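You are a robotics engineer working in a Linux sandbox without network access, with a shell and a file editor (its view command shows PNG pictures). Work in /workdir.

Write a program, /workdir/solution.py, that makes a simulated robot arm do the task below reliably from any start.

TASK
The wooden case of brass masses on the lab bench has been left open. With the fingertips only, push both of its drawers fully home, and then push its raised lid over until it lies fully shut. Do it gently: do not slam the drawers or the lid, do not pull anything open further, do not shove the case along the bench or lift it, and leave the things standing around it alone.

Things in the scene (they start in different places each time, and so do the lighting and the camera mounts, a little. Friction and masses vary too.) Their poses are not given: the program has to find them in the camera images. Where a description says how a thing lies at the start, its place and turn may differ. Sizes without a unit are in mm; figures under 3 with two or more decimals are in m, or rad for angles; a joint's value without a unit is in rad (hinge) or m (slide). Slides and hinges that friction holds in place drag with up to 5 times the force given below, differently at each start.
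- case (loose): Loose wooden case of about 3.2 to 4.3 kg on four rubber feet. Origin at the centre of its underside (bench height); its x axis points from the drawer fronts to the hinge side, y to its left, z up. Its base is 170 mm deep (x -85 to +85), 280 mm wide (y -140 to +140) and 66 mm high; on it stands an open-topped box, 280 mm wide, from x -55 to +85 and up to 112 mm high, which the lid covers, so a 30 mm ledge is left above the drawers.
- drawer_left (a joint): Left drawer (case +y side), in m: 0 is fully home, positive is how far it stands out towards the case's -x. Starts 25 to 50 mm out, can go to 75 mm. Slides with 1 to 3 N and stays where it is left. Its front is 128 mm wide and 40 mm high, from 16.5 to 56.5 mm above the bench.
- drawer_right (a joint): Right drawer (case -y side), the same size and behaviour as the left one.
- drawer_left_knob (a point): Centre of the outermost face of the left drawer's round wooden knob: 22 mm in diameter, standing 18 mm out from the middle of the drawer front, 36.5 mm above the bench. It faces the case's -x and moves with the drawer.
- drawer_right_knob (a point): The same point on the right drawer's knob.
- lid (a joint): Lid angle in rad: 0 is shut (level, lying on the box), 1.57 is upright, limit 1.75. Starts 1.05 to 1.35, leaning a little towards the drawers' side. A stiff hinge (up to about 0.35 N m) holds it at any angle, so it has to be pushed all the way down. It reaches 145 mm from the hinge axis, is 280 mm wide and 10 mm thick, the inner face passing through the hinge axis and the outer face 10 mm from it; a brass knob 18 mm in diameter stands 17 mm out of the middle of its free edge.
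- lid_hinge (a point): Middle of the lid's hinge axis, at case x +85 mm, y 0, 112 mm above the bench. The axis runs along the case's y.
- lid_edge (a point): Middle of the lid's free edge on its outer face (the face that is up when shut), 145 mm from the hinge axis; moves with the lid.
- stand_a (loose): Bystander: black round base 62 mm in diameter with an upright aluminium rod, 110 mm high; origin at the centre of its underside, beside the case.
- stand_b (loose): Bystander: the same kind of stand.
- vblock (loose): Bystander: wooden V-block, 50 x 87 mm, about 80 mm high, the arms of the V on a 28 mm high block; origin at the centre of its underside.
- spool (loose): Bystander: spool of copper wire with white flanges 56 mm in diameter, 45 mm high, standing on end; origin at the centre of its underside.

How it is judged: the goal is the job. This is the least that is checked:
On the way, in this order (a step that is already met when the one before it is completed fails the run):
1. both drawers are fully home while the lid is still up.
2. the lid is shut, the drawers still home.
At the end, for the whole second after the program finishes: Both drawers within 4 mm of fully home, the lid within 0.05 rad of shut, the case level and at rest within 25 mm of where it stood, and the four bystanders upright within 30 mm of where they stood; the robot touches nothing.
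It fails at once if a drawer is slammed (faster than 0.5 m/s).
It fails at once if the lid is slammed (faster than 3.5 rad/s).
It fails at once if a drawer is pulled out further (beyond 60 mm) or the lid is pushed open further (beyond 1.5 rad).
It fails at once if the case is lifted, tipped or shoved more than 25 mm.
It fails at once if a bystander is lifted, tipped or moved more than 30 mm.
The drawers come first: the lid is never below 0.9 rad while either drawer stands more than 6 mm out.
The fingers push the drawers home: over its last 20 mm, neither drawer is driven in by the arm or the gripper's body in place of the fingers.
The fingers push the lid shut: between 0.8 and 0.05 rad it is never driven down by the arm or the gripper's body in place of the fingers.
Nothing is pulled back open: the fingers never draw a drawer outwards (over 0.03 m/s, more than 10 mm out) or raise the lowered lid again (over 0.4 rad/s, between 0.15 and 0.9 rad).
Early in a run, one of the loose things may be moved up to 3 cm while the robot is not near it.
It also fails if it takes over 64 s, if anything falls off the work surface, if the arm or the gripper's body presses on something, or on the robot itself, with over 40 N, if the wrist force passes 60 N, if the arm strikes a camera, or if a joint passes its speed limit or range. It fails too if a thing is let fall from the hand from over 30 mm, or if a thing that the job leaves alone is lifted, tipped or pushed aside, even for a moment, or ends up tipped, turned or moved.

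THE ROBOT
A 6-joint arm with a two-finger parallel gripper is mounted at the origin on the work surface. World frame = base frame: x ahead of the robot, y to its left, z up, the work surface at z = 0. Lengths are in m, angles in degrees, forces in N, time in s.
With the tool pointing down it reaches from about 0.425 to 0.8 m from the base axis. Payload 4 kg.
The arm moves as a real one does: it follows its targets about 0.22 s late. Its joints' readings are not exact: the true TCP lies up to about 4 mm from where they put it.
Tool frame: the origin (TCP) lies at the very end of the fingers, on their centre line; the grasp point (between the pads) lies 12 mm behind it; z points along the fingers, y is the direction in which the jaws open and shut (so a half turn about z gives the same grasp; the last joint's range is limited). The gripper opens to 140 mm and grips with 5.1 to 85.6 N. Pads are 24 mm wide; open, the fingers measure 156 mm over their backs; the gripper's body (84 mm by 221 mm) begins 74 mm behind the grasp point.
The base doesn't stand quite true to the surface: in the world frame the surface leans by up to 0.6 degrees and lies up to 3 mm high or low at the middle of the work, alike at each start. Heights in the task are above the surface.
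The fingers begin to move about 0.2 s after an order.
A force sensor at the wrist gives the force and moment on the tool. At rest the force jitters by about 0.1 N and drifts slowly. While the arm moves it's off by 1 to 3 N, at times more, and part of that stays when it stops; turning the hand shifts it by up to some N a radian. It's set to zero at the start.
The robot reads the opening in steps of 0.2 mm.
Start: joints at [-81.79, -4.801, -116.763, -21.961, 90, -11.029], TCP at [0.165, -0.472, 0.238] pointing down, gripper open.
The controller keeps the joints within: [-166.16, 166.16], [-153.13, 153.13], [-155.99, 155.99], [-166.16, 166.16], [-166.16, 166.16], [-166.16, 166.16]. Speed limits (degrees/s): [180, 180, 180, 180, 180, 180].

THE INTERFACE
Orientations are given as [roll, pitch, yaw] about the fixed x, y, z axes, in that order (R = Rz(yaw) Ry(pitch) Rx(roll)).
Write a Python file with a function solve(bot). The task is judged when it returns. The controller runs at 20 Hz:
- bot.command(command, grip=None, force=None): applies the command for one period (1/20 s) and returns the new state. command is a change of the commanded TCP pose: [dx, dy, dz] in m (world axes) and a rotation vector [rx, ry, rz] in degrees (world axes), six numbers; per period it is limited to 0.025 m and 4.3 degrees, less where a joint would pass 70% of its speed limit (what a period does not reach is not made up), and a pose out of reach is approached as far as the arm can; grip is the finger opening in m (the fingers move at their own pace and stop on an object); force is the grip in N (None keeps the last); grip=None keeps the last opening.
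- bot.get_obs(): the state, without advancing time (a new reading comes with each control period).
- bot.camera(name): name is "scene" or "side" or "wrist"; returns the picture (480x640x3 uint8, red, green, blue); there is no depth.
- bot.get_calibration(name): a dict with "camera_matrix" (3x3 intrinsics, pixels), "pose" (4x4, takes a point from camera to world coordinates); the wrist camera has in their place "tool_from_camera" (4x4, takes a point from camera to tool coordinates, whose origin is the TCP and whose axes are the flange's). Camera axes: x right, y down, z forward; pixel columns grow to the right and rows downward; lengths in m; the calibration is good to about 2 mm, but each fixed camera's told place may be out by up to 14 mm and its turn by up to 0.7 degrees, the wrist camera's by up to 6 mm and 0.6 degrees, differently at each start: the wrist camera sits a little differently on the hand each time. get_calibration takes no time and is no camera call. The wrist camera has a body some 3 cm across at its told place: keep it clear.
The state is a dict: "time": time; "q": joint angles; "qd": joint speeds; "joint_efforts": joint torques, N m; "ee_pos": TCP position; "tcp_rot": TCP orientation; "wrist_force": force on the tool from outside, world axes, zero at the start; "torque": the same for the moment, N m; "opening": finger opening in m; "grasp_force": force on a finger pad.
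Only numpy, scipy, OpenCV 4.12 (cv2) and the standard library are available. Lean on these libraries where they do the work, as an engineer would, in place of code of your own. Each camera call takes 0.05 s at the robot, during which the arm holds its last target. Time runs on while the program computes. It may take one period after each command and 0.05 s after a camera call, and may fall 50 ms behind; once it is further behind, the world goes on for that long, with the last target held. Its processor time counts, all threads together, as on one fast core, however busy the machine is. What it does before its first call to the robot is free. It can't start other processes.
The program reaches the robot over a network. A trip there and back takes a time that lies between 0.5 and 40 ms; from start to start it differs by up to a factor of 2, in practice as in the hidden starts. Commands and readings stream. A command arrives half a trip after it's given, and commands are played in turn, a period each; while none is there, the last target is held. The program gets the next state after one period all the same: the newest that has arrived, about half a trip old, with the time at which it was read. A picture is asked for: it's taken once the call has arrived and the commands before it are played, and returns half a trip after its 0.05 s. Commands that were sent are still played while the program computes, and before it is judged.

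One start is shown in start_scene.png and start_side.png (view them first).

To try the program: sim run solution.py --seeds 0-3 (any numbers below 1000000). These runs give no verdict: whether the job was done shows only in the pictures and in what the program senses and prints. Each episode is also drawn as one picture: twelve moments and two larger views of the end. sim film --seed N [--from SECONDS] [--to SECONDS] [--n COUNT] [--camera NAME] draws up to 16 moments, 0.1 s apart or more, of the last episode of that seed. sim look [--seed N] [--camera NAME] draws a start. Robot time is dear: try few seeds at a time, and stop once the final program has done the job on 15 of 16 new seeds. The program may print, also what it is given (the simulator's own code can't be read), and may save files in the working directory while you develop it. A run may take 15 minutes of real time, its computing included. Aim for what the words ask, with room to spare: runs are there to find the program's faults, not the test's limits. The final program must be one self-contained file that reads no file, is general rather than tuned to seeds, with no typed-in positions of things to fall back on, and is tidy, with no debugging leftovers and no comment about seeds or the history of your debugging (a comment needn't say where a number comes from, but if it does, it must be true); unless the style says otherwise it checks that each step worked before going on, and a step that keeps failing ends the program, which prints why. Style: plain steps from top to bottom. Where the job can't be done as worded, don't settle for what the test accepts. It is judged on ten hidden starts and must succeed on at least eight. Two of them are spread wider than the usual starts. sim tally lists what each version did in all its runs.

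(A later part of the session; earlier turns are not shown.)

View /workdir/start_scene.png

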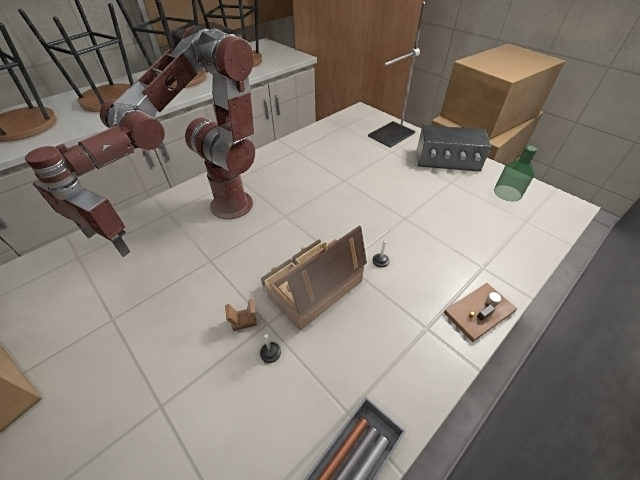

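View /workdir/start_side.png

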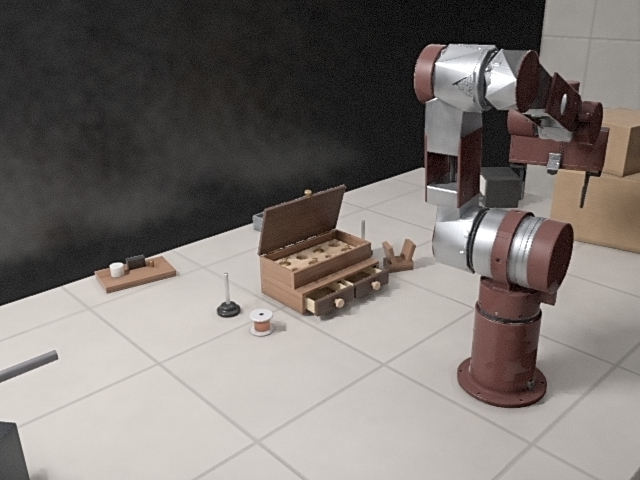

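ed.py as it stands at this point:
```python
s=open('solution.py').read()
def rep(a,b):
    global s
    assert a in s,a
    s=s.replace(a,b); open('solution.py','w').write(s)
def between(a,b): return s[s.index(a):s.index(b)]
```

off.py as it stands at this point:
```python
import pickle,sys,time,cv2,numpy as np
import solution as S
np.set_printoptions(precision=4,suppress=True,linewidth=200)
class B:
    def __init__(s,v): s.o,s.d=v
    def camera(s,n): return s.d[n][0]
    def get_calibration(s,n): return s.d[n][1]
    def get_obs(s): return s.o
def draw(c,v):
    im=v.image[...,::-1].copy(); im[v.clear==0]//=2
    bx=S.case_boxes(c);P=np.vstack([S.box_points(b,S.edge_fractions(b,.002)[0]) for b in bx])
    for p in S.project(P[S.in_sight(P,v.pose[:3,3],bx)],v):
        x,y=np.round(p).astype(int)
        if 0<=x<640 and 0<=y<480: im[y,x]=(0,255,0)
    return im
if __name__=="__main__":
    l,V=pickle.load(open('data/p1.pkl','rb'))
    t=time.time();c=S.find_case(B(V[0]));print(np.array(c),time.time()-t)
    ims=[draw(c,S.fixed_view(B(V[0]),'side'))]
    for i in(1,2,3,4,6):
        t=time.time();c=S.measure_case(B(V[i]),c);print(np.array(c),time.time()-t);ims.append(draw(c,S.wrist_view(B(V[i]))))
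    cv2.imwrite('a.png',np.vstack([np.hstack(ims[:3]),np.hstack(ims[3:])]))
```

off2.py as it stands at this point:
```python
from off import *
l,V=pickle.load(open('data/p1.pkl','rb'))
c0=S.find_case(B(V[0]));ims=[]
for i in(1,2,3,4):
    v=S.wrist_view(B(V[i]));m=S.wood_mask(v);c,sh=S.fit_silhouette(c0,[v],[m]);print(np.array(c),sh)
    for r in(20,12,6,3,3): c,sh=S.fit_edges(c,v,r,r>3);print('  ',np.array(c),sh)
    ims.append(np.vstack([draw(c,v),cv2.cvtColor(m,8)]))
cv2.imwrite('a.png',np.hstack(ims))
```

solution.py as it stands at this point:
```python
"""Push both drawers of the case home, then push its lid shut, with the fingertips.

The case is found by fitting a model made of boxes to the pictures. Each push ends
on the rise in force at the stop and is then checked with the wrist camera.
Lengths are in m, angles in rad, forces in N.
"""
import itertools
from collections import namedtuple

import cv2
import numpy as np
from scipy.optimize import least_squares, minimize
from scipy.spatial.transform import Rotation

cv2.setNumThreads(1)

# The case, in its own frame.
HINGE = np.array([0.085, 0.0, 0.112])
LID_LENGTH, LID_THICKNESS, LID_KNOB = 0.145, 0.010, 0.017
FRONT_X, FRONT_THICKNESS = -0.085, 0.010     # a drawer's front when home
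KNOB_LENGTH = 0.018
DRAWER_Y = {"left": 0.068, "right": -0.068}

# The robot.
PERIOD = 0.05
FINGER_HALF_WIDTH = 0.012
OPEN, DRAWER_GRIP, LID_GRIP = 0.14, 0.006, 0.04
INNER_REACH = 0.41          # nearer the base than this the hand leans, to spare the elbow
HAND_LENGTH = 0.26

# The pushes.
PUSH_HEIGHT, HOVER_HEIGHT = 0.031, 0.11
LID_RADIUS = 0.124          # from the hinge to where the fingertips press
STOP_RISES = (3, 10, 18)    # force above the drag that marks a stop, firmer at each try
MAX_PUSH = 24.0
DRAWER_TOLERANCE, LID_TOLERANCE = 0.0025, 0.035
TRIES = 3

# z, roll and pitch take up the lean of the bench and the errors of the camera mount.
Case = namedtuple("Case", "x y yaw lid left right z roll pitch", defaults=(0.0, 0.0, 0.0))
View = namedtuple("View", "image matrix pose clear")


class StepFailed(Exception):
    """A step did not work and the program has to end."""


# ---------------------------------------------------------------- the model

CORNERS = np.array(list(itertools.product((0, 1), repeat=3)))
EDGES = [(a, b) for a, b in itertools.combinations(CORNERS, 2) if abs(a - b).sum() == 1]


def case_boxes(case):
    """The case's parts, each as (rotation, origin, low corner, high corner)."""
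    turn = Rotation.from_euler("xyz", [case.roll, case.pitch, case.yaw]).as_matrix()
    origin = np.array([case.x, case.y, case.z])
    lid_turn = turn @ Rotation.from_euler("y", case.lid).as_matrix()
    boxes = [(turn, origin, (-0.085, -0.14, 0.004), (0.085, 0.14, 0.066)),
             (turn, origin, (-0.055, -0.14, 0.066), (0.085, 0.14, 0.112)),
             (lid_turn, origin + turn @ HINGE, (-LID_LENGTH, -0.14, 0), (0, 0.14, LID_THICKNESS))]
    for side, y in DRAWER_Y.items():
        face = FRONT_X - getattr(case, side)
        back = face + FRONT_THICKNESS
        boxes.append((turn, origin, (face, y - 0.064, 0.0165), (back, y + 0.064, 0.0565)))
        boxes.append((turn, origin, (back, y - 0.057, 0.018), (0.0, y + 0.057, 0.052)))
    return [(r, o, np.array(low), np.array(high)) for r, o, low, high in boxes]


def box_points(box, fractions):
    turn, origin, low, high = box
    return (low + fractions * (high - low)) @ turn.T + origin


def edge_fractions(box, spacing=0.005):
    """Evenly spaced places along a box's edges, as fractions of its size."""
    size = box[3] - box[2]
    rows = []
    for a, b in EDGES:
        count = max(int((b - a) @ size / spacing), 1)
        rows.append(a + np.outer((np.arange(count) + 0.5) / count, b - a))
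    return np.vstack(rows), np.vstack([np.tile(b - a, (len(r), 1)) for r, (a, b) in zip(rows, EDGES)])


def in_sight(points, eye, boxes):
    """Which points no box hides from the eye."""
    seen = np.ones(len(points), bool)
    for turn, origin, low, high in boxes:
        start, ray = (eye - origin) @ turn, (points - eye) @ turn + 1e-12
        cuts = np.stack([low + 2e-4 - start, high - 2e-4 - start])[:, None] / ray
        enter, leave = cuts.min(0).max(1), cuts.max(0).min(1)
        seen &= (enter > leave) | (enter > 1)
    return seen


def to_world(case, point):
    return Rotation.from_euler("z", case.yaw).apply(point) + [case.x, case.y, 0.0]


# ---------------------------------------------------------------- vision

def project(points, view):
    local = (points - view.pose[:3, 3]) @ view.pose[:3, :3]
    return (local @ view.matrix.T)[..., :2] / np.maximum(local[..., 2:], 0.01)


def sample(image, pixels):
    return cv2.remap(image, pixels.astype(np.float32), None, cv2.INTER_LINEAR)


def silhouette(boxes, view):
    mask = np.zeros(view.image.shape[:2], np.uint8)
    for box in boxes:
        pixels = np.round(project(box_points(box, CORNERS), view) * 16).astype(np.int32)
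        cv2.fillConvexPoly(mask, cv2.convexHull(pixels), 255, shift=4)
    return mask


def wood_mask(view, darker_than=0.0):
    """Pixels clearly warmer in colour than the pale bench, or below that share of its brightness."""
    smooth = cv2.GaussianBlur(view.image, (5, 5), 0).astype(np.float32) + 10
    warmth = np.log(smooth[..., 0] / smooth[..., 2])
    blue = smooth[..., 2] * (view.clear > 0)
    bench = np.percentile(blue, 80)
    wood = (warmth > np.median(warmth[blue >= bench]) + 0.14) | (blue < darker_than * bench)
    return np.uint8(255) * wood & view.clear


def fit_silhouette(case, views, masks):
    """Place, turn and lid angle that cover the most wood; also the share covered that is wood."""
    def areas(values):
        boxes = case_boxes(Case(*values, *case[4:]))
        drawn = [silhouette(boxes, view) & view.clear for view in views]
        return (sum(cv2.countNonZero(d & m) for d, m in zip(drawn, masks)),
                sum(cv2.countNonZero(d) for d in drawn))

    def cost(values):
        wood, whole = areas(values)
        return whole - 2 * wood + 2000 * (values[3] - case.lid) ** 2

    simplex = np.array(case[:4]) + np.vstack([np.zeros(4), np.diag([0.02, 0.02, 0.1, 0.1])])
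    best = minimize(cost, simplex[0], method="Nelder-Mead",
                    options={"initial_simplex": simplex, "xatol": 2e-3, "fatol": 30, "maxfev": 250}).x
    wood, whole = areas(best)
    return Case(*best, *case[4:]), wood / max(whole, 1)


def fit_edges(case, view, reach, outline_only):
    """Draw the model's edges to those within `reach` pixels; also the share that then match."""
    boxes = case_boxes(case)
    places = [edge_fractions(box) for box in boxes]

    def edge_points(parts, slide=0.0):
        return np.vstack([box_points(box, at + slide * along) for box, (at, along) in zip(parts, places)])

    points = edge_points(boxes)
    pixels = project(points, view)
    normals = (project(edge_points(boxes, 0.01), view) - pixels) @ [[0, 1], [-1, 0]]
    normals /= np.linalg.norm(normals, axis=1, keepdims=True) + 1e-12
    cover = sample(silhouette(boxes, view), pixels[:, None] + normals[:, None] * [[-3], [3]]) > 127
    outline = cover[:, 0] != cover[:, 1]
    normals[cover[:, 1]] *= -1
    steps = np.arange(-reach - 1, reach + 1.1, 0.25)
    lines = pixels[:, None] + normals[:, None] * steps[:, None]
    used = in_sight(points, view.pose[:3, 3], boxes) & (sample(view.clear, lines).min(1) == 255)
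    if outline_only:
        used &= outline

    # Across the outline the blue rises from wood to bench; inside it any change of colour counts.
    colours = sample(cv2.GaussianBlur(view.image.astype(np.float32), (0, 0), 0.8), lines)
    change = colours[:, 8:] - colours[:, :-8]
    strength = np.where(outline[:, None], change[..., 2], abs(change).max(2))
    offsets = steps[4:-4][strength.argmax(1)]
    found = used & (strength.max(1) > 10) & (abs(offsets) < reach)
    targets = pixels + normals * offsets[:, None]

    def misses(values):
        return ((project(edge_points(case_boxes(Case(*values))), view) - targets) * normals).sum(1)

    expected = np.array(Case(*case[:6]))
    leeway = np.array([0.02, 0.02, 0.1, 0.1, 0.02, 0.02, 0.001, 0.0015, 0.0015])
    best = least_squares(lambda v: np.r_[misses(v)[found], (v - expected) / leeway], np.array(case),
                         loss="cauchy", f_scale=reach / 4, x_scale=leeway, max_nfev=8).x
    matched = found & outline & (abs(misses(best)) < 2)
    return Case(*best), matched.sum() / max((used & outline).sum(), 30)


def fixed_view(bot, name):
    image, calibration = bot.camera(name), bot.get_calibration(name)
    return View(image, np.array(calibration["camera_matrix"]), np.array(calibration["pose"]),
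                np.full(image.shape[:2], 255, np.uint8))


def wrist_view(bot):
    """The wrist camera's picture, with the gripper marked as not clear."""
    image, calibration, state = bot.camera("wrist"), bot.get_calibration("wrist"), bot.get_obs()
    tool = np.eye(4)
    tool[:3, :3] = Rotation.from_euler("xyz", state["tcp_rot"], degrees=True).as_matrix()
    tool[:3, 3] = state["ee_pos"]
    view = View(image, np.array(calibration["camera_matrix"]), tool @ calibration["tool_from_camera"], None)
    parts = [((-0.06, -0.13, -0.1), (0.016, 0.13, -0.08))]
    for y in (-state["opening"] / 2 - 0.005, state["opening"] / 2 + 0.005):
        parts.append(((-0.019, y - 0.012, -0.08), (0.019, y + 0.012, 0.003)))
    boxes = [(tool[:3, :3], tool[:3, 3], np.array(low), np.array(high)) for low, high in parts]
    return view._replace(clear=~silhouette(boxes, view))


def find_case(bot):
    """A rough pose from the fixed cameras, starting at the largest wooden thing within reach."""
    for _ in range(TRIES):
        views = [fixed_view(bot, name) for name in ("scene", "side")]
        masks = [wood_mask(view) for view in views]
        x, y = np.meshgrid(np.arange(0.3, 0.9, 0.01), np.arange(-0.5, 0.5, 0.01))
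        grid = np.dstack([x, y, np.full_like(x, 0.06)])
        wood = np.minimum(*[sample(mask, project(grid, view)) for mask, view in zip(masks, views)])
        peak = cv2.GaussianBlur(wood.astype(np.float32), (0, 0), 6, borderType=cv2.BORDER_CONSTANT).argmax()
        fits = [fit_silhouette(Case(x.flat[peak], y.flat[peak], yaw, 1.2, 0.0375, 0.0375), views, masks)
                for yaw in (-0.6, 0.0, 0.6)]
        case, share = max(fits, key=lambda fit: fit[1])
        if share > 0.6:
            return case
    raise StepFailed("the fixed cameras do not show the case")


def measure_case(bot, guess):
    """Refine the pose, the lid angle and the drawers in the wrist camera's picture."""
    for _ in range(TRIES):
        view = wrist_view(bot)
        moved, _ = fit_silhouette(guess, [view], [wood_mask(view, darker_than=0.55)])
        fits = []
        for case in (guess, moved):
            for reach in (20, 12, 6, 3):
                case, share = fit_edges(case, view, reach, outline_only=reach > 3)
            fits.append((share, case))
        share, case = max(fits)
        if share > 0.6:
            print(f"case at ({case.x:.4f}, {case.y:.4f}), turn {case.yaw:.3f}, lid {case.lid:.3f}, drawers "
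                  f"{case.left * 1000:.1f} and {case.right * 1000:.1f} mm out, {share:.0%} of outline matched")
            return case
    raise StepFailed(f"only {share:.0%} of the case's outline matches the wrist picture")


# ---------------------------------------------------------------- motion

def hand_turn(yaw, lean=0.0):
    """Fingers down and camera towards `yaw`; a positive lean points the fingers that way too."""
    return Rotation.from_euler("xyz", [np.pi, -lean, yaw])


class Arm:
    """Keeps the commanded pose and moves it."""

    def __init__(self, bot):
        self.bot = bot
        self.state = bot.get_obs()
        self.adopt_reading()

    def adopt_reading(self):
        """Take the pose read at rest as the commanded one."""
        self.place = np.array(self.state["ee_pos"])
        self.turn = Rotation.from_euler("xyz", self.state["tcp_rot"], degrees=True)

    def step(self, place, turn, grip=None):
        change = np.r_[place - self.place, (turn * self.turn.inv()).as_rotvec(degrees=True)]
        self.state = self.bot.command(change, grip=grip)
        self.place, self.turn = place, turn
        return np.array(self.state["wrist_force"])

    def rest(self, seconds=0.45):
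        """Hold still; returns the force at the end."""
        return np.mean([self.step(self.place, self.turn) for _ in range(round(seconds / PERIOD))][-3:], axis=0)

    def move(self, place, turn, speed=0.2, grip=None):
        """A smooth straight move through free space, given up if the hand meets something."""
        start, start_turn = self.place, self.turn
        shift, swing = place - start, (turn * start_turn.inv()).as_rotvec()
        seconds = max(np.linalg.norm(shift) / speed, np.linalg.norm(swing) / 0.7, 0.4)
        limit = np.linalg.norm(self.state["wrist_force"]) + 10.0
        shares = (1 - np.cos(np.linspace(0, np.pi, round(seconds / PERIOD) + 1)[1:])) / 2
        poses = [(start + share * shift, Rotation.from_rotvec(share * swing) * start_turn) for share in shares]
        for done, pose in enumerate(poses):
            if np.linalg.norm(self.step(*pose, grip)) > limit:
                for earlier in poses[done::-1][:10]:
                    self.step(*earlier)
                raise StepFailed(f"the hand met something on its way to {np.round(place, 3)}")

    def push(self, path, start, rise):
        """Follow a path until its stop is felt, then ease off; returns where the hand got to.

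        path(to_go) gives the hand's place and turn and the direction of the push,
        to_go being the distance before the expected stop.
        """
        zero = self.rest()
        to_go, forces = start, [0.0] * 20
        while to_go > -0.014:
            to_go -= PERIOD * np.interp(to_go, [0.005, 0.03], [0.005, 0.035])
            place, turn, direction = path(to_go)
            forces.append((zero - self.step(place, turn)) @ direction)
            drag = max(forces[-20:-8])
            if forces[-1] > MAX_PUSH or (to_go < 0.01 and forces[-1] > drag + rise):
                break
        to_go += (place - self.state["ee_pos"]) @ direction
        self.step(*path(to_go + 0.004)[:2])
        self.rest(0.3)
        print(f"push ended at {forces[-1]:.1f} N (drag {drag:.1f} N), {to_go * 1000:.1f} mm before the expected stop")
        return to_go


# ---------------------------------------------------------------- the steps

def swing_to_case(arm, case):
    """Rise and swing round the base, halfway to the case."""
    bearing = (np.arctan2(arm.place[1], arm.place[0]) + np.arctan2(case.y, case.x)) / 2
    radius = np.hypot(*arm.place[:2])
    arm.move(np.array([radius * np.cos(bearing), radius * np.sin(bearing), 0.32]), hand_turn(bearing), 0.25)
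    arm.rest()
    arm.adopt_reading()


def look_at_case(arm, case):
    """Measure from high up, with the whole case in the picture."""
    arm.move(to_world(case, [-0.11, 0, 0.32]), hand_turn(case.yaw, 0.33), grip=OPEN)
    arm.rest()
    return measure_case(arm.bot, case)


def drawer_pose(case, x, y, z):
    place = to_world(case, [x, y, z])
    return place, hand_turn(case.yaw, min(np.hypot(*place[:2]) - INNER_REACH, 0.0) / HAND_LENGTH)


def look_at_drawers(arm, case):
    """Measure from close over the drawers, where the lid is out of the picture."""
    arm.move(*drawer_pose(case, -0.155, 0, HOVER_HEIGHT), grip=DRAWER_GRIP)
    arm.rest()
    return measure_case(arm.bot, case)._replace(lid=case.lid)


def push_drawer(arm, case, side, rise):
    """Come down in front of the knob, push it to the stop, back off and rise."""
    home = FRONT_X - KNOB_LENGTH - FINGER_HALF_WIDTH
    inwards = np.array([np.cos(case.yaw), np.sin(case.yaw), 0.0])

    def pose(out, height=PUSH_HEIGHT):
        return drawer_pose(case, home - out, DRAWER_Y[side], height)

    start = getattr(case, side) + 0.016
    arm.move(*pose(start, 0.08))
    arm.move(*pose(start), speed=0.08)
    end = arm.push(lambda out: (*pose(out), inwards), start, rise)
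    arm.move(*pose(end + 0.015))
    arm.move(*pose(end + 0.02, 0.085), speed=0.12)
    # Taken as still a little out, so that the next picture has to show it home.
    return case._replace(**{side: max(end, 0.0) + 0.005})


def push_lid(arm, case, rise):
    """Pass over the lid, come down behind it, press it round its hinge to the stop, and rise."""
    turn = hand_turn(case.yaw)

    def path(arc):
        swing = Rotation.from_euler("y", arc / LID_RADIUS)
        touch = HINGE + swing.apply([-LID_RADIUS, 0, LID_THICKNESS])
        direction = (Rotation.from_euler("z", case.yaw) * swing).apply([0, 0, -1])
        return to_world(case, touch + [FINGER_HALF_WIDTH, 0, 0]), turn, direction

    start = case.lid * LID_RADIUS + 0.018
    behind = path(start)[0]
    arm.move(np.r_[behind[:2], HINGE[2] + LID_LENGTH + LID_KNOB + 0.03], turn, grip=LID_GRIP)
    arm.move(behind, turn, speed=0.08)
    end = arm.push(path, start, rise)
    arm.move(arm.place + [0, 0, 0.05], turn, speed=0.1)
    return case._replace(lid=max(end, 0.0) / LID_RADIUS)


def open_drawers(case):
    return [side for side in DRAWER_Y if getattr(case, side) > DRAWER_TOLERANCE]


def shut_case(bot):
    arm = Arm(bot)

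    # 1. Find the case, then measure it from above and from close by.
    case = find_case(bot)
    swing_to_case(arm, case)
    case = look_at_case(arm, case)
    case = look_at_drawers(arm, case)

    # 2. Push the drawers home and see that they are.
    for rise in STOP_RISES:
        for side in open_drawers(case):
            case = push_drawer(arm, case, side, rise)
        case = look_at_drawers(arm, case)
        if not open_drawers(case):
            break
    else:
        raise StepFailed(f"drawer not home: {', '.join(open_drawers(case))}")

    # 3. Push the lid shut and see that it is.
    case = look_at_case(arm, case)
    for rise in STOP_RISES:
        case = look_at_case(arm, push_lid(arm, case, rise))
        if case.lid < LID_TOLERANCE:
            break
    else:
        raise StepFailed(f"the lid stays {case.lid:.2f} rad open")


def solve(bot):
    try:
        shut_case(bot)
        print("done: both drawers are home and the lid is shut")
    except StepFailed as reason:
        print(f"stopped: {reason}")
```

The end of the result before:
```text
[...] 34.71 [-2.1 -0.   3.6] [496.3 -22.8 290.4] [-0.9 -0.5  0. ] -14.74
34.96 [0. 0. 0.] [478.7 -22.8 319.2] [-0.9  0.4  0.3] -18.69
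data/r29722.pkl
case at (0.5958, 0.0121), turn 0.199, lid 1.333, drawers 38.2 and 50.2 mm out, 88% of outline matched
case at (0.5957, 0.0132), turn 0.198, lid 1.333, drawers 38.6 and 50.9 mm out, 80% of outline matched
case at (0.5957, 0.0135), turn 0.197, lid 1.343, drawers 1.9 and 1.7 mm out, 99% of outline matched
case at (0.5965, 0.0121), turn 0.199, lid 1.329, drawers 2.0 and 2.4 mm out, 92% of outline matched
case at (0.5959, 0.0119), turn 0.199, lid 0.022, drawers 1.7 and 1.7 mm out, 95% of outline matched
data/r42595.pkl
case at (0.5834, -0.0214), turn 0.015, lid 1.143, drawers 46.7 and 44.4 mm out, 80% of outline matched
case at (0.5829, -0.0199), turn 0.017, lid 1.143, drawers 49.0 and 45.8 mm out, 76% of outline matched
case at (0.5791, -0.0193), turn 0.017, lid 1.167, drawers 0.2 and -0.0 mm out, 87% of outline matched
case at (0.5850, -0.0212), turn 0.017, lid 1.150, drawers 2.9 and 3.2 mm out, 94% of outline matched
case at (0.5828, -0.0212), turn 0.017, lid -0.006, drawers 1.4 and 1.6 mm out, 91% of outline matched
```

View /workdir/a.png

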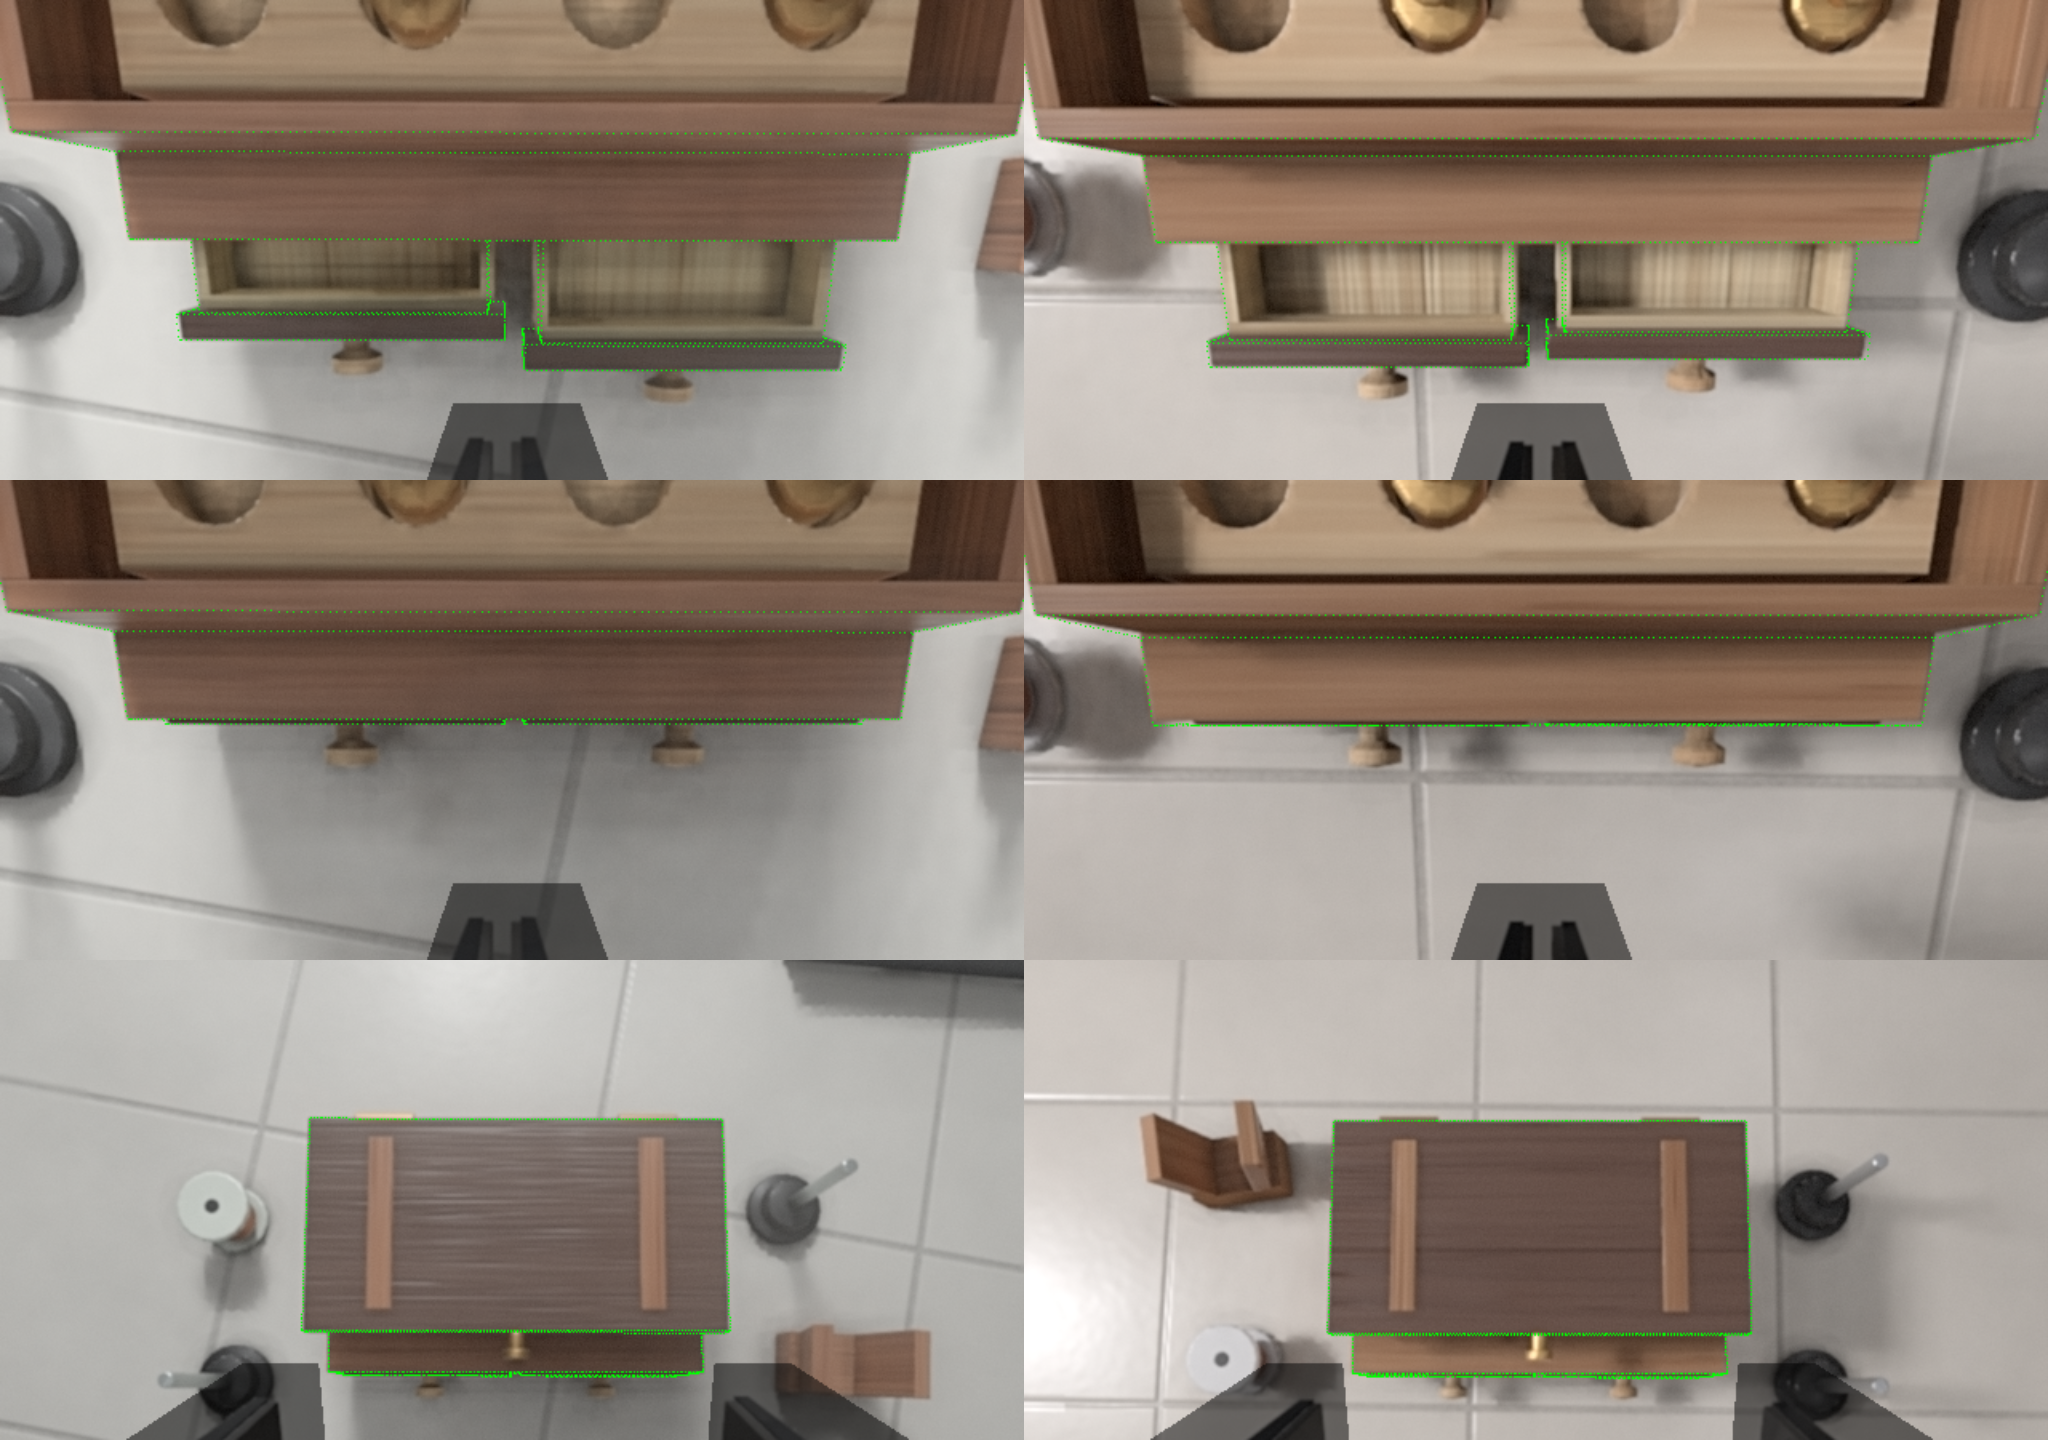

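```bash
cd /workdir; python3 - <<'E'
from ed import *
rep("-0.085, 0.010     #","-0.0865, 0.010    #")
rep("= 0.0025, 0.035","= 0.002, 0.04")
rep("LID_RADIUS = 0.124          # from the hinge to where the fingertips press","LID_RADIUS = 0.13           # from the hinge to where the fingertips first press\nSIDE_LEAN = 0.12            # keeps the gripper's body off the things beside the case")
rep('''def hand_turn(yaw, lean=0.0):
    """Fingers down and camera towards `yaw`; a positive lean points the fingers that way too."""
    return Rotation.from_euler("xyz", [np.pi, -lean, yaw])''','''def hand_turn(yaw, ahead=0.0, left=0.0):
    """Fingers down and camera towards `yaw`, the fingers then pointed a little ahead and left."""
    return Rotation.from_euler("xyz", [np.pi + left, -ahead, yaw])''')
rep(between("def drawer_pose","def look_at_drawers"),'''def drawer_pose(case, x, y, z):
    """The hand's pose with the fingertips at a point in front of the case."""
    left = SIDE_LEAN * np.sign(y)
    wrist = to_world(case, [x, y - left * HAND_LENGTH, z])
    ahead = min(np.hypot(*wrist[:2]) - INNER_REACH, 0.0) / HAND_LENGTH
    return to_world(case, [x, y, z]), hand_turn(case.yaw, ahead, left)


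''')
rep('''        swing = Rotation.from_euler("y", arc / LID_RADIUS)
        touch = HINGE + swing.apply([-LID_RADIUS, 0,''','''        # The fingertips creep towards the hinge, so that their friction holds the case down.
        creep = np.interp(case.lid * LID_RADIUS - arc, [-0.005, 0.02, 0.18], [0, 0.007, 0.021])
        swing = Rotation.from_euler("y", arc / LID_RADIUS)
        touch = HINGE + swing.apply([creep - LID_RADIUS, 0,''')
rep('''rad open")
''','''rad open")
    if max(case.left, case.right) > 2 * DRAWER_TOLERANCE:
        raise StepFailed("a drawer has come out again")
''')
E
cat > ik.py <<'E'
import pickle,itertools,numpy as np,solution as S
from scipy.spatial.transform import Rotation as Rot
from scipy.optimize import least_squares
np.set_printoptions(precision=1,suppress=True,linewidth=200)
def ik(p,R):
    z=R.as_matrix()[:,2];w=p-.2605*z
    q1=np.arctan2(w[1],w[0])-np.arcsin(.0957/np.hypot(*w[:2]))
    e=np.array([np.cos(q1),np.sin(q1),0]);a=np.array([-z[2],z@e]);a/=np.linalg.norm(a)
    v=np.array([w@e,w[2]-.3016])-.2271*a
    return -np.degrees(np.arccos(np.clip((v@v-.3155**2-.3128**2)/(2*.3155*.3128),-1,1)))
l,_=pickle.load(open('data/p1.pkl','rb'))
print(max(abs(ik(o['ee_pos'],Rot.from_euler('xyz',o['tcp_rot'],degrees=True))-o['q'][2]) for o in l))
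for x in(.5,.53,.56,.6,.66,.7):
  lo=[];hi=[];ln=[];lh=[]
  for y,yaw in itertools.product((-.08,0,.08),(-.55,0,.55)):
    c=S.Case(x,y,yaw,1.35,.05,.05)
    for yy in(-.068,0,.068):
      for xx,z in((-.183,.031),(-.183,.08),(-.116,.031),(-.155,.11)):
        p=S.drawer_pose(c,xx,yy,z);lo.append(ik(*p));(lh if xx==-.116 else ln).append(p[1].as_euler('xyz',degrees=True)[1])
    for s in np.linspace(0,1,6):
        p,R=S.drawer_pose(c,-.155,0,.11);lo.append(ik(p*s+(1-s)*S.to_world(c,[-.11,0,.32]),S.hand_turn(yaw,.33*(1-s)-s*R.as_euler('xyz')[1])))
    hi.append(ik(S.to_world(c,[.097,0,.304]),S.hand_turn(yaw)))
  print(x,min(lo),max(hi),max(ln),max(lh))
E
python3 ik.py
cat > rob.py <<'E'
from off import *
import io,contextlib
rng=np.random.default_rng(0)
def M(p,c):
    with contextlib.redirect_stdout(io.StringIO()) as f: r=S.measure_case(B(p),c)
    return r,f.getvalue()[-24:-1]
S.TRIES=1
for f in sys.argv[1:]:
    l,P=pickle.load(open(f,'rb'))
    c=S.find_case(B((P[0][0],{**P[0][1],**P[1][1]})))
    for i,p in enumerate(P[2:4]):
        c,_=M(p,c);bad=0
        for a in np.arange(8)*np.pi/4:
            d=(.045,.03)[i]
            g=c._replace(x=c.x+d*np.cos(a),y=c.y+d*np.sin(a),yaw=c.yaw+rng.uniform(-.1,.1))
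            if i==0:g=g._replace(lid=rng.uniform(1,1.4),left=.0375,right=.0375)
            try:
                r,t=M(p,g);e=(np.array(r)-c)[:6]
                if (abs(e)>[.004,.004,.015,(.05,9)[i],.004,.004]).any(): print(f,i,round(a,1),e,t)
            except S.StepFailed as e: print(f,i,a,e)
E
python3 rob.py data/r29722.pkl data/r42595.pkl
```

```text
0.012189023632508622
0.5 -151.127146575935 -88.01078706222879 20.49425959506405 5.951814763183354
0.53 -149.5991283954385 -81.28844412775436 13.88320811278532 0.0
0.56 -148.80708889770295 -73.89776573838714 7.272156630506589 0.0
0.6 -146.88783143672035 -62.6499677316131 0.0 0.0
0.66 -135.0077755646744 -40.27155909304423 0.0 0.0
0.7 -126.83884738397016 -9.714267722909458 0.0 0.0
data/r29722.pkl 0 3.9269908169872414 only 32% of the case's outline matches the wrist picture
data/r29722.pkl 0 4.71238898038469 only 38% of the case's outline matches the wrist picture
```

```bash
cd /workdir; cat > off2.py <<'E'
from off import *
l,P=pickle.load(open('data/r29722.pkl','rb'));ims=[]
v=S.wrist_view(B(P[2]));m=S.wood_mask(v,.55)
for dx,dy in((-.032,-.032),(0,-.045),(0,0)):
  for lid in(1.,1.2,1.4):
    c=S.Case(.596+dx,.012+dy,.25,lid,.0375,.0375)
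    for k in range(2): c,sh=S.fit_silhouette(c,[v],[m]);print(np.array(c)[:4],round(sh,2),end='')
    print()
cv2.imwrite('a.png',np.hstack([draw(c,v),cv2.cvtColor(m,8)]))
E
python3 off2.py
```

View /workdir/a.png

```text
[ 0.5999  0.0115 -0.0818  1.0172] 0.95[ 0.6     0.0115 -0.0805  1.0164] 0.95
[0.5949 0.0127 0.2035 1.2833] 0.94[0.5952 0.0125 0.2024 1.282 ] 0.94
[0.5959 0.0124 0.2059 1.2784] 0.94[0.5959 0.0124 0.2059 1.2784] 0.94
[0.5963 0.0143 0.2013 1.2715] 0.94[0.5957 0.0128 0.2004 1.2791] 0.94
[0.5954 0.0112 0.2015 1.2825] 0.94[0.5953 0.0124 0.2013 1.2813] 0.94
[0.595  0.0127 0.2028 1.2824] 0.94[0.5956 0.0118 0.2005 1.2807] 0.94
[0.5955 0.0126 0.2021 1.2796] 0.94[0.5955 0.0126 0.2021 1.2796] 0.94
[0.5954 0.0123 0.2058 1.2832] 0.94[0.5954 0.0123 0.2058 1.2832] 0.94
[0.5954 0.0124 0.2012 1.2809] 0.94[0.5955 0.0118 0.2    1.2797] 0.94
```

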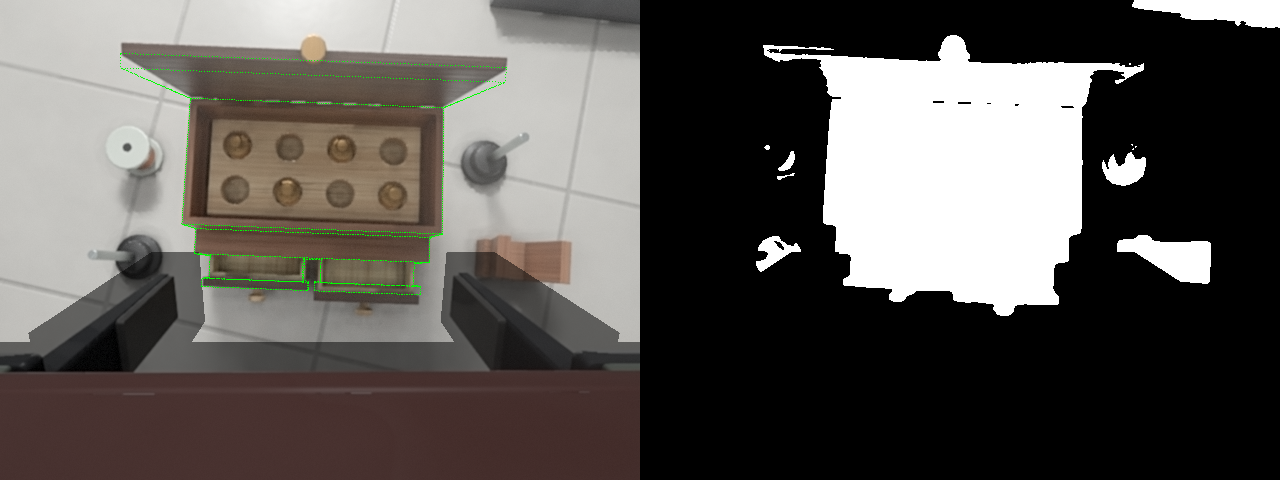

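```bash
cd /workdir; python3 - <<'E'
from ed import *
rep('''        moved, _ = fit_silhouette(guess, [view], [wood_mask(view, darker_than=0.55)])
''','''        mask = wood_mask(view, darker_than=0.58)
        rough = [fit_silhouette(guess._replace(lid=guess.lid + more), [view], [mask])[0] for more in (0, 0.25)]
''')
rep("(guess, moved)","(guess, *rough)")
E
python3 rob.py data/r29722.pkl data/r42595.pkl
cat solution.py rec.txt > dev.py; sed 's/while to_go > -0.014:/while to_go > (0.005 if rise == 3 else -0.014):/' dev.py > short.py; sim run short.py --seeds 3;  sim run dev.py --seeds 4-7
```

```text
seed 3: ran (54.49 s, 3.7 s of it while the program computed)
  peaks (forces smoothed over 0.04 s; joint_speed as a share of its limit): {'wrist_N': 35.29, 'joint_speed': 0.56}
  printed:
    case at (0.6160, 0.0240), turn 0.153, lid 1.320, drawers 30.7 and 31.3 mm out, 73% of outline matched
    case at (0.6173, 0.0242), turn 0.152, lid 1.588, drawers 32.5 and 33.2 mm out, 79% of outline matched
    push ended at 7.4 N (drag 7.8 N), 6.0 mm before the expected stop
    push ended at 4.3 N (drag 4.6 N), 5.5 mm before the expected stop
    case at (0.6170, 0.0247), turn 0.151, lid 1.345, drawers 6.9 and 1.2 mm out, 90% of outline matched
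    push ended at 19.8 N (drag 7.6 N), -1.2 mm before the expected stop
    case at (0.6172, 0.0243), turn 0.150, lid 1.320, drawers 0.7 and 4.8 mm out, 78% of outline matched
    push ended at 24.1 N (drag 6.6 N), -0.2 mm before the expected stop
    case at (0.6136, 0.0242), turn 0.151, lid 1.320, drawers -1.5 and -1.1 mm out, 95% of outline matched
    case at (0.6161, 0.0237), turn 0.151, lid 1.317, drawers 0.6 and 0.1 mm out, 91% of outline matched
    push ended at 8.7 N (drag 8.9 N), 10.3 mm before the expected stop
    case at (0.6156, 0.0237), turn 0.151, lid 0.076, drawers 0.3 and 0.1 mm out, 88% of outline matched
    push ended at 19.0 N (drag 7.6 N), -0.2 mm before the expected stop
    case at (0.6157, 0.0237), turn 0.152, lid -0.018, drawers 0.5 and 0.6 mm out, 81% of outline matched
    done: both drawers are home and the lid is shut
    data/r29184.pkl
seed 3 drawn, picture: /workdir/pics/film_6_3.png
1 run
seed 4: ran (35.64 s, 2.82 s of it while the program computed)
  peaks (forces smoothed over 0.04 s; joint_speed as a share of its limit): {'wrist_N': 21.17, 'joint_speed': 0.56}
  printed:
    case at (0.6217, 0.0348), turn 0.079, lid 1.182, drawers 39.7 and 26.5 mm out, 70% of outline matched
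    case at (0.6225, 0.0356), turn 0.082, lid 1.220, drawers 41.5 and 27.1 mm out, 60% of outline matched
    push ended at 11.9 N (drag 7.5 N), -0.3 mm before the expected stop
    push ended at 7.2 N (drag 2.1 N), 1.9 mm before the expected stop
    case at (0.6198, 0.0359), turn 0.077, lid 1.186, drawers -0.5 and -1.2 mm out, 90% of outline matched
    case at (0.6242, 0.0322), turn 0.080, lid 1.207, drawers 1.2 and 1.0 mm out, 74% of outline matched
    push ended at 5.9 N (drag 2.7 N), -0.0 mm before the expected stop
    case at (0.6217, 0.0341), turn 0.081, lid -0.005, drawers -0.1 and -0.5 mm out, 85% of outline matched
    done: both drawers are home and the lid is shut
    data/r53539.pkl
seed 5: ran (34.93 s, 2.33 s of it while the program computed)
  peaks (forces smoothed over 0.04 s; joint_speed as a share of its limit): {'wrist_N': 21.91, 'joint_speed': 0.5}
  printed:
    case at (0.5938, -0.0082), turn -0.348, lid 1.245, drawers 45.6 and 40.7 mm out, 64% of outline matched
    case at (0.5946, -0.0083), turn -0.347, lid 1.255, drawers 47.0 and 27.3 mm out, 71% of outline matched
    push ended at 7.3 N (drag 3.3 N), 3.9 mm before the expected stop
    push ended at 7.9 N (drag 3.3 N), 4.4 mm before the expected stop
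    case at (0.5910, -0.0063), turn -0.348, lid 1.245, drawers -1.2 and -1.5 mm out, 92% of outline matched
    case at (0.5948, -0.0132), turn -0.345, lid 1.283, drawers 1.8 and 2.2 mm out, 75% of outline matched
    push ended at 13.7 N (drag 8.3 N), -1.1 mm before the expected stop
    case at (0.5944, -0.0086), turn -0.348, lid 0.005, drawers 1.1 and 0.8 mm out, 91% of outline matched
    done: both drawers are home and the lid is shut
    data/r44380.pkl
seed 6: ran (36.77 s, 2.32 s of it while the program computed)
  peaks (forces smoothed over 0.04 s; joint_speed as a share of its limit): {'wrist_N': 19.93, 'joint_speed': 0.54}
  printed:
    case at (0.6147, -0.0784), turn -0.181, lid 1.272, drawers 29.0 and 37.9 mm out, 79% of outline matched
    case at (0.6165, -0.0777), turn -0.181, lid 1.545, drawers 29.3 and 37.6 mm out, 88% of outline matched
    push ended at 11.9 N (drag 7.0 N), -2.2 mm before the expected stop
    push ended at 9.2 N (drag 4.2 N), -0.7 mm before the expected stop
    case at (0.6168, -0.0773), turn -0.182, lid 1.298, drawers 0.5 and 0.4 mm out, 98% of outline matched
    case at (0.6151, -0.0785), turn -0.181, lid 1.274, drawers 0.1 and 0.2 mm out, 90% of outline matched
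    push ended at 11.9 N (drag 7.4 N), -1.3 mm before the expected stop
    case at (0.6156, -0.0787), turn -0.181, lid 0.019, drawers 1.2 and 1.1 mm out, 78% of outline matched
    done: both drawers are home and the lid is shut
    data/r48142.pkl
seed 7: ran (36.13 s, 2.38 s of it while the program computed)
  peaks (forces smoothed over 0.04 s; joint_speed as a share of its limit): {'wrist_N': 16.43, 'joint_speed': 0.43}
  printed:
    case at (0.5951, 0.0353), turn -0.541, lid 1.052, drawers 38.7 and 26.1 mm out, 79% of outline matched
    case at (0.5976, 0.0365), turn -0.542, lid 1.346, drawers 40.1 and 25.5 mm out, 84% of outline matched
    push ended at 8.8 N (drag 4.5 N), -2.8 mm before the expected stop
    push ended at 9.4 N (drag 5.7 N), -1.2 mm before the expected stop
    case at (0.5987, 0.0366), turn -0.540, lid 1.339, drawers 0.4 and 0.4 mm out, 94% of outline matched
    case at (0.5958, 0.0349), turn -0.541, lid 1.065, drawers 0.4 and 0.0 mm out, 88% of outline matched
    push ended at 8.3 N (drag 2.7 N), -0.1 mm before the expected stop
    case at (0.5968, 0.0345), turn -0.541, lid 0.015, drawers 1.8 and 1.8 mm out, 97% of outline matched
    done: both drawers are home and the lid is shut
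    data/r55759.pkl
seed 4 drawn, picture: /workdir/pics/film_10_4.png
seed 5 drawn, picture: /workdir/pics/film_10_5.png
seed 6 drawn, picture: /workdir/pics/film_10_6.png
seed 7 drawn, picture: /workdir/pics/film_10_7.png
4 run
```

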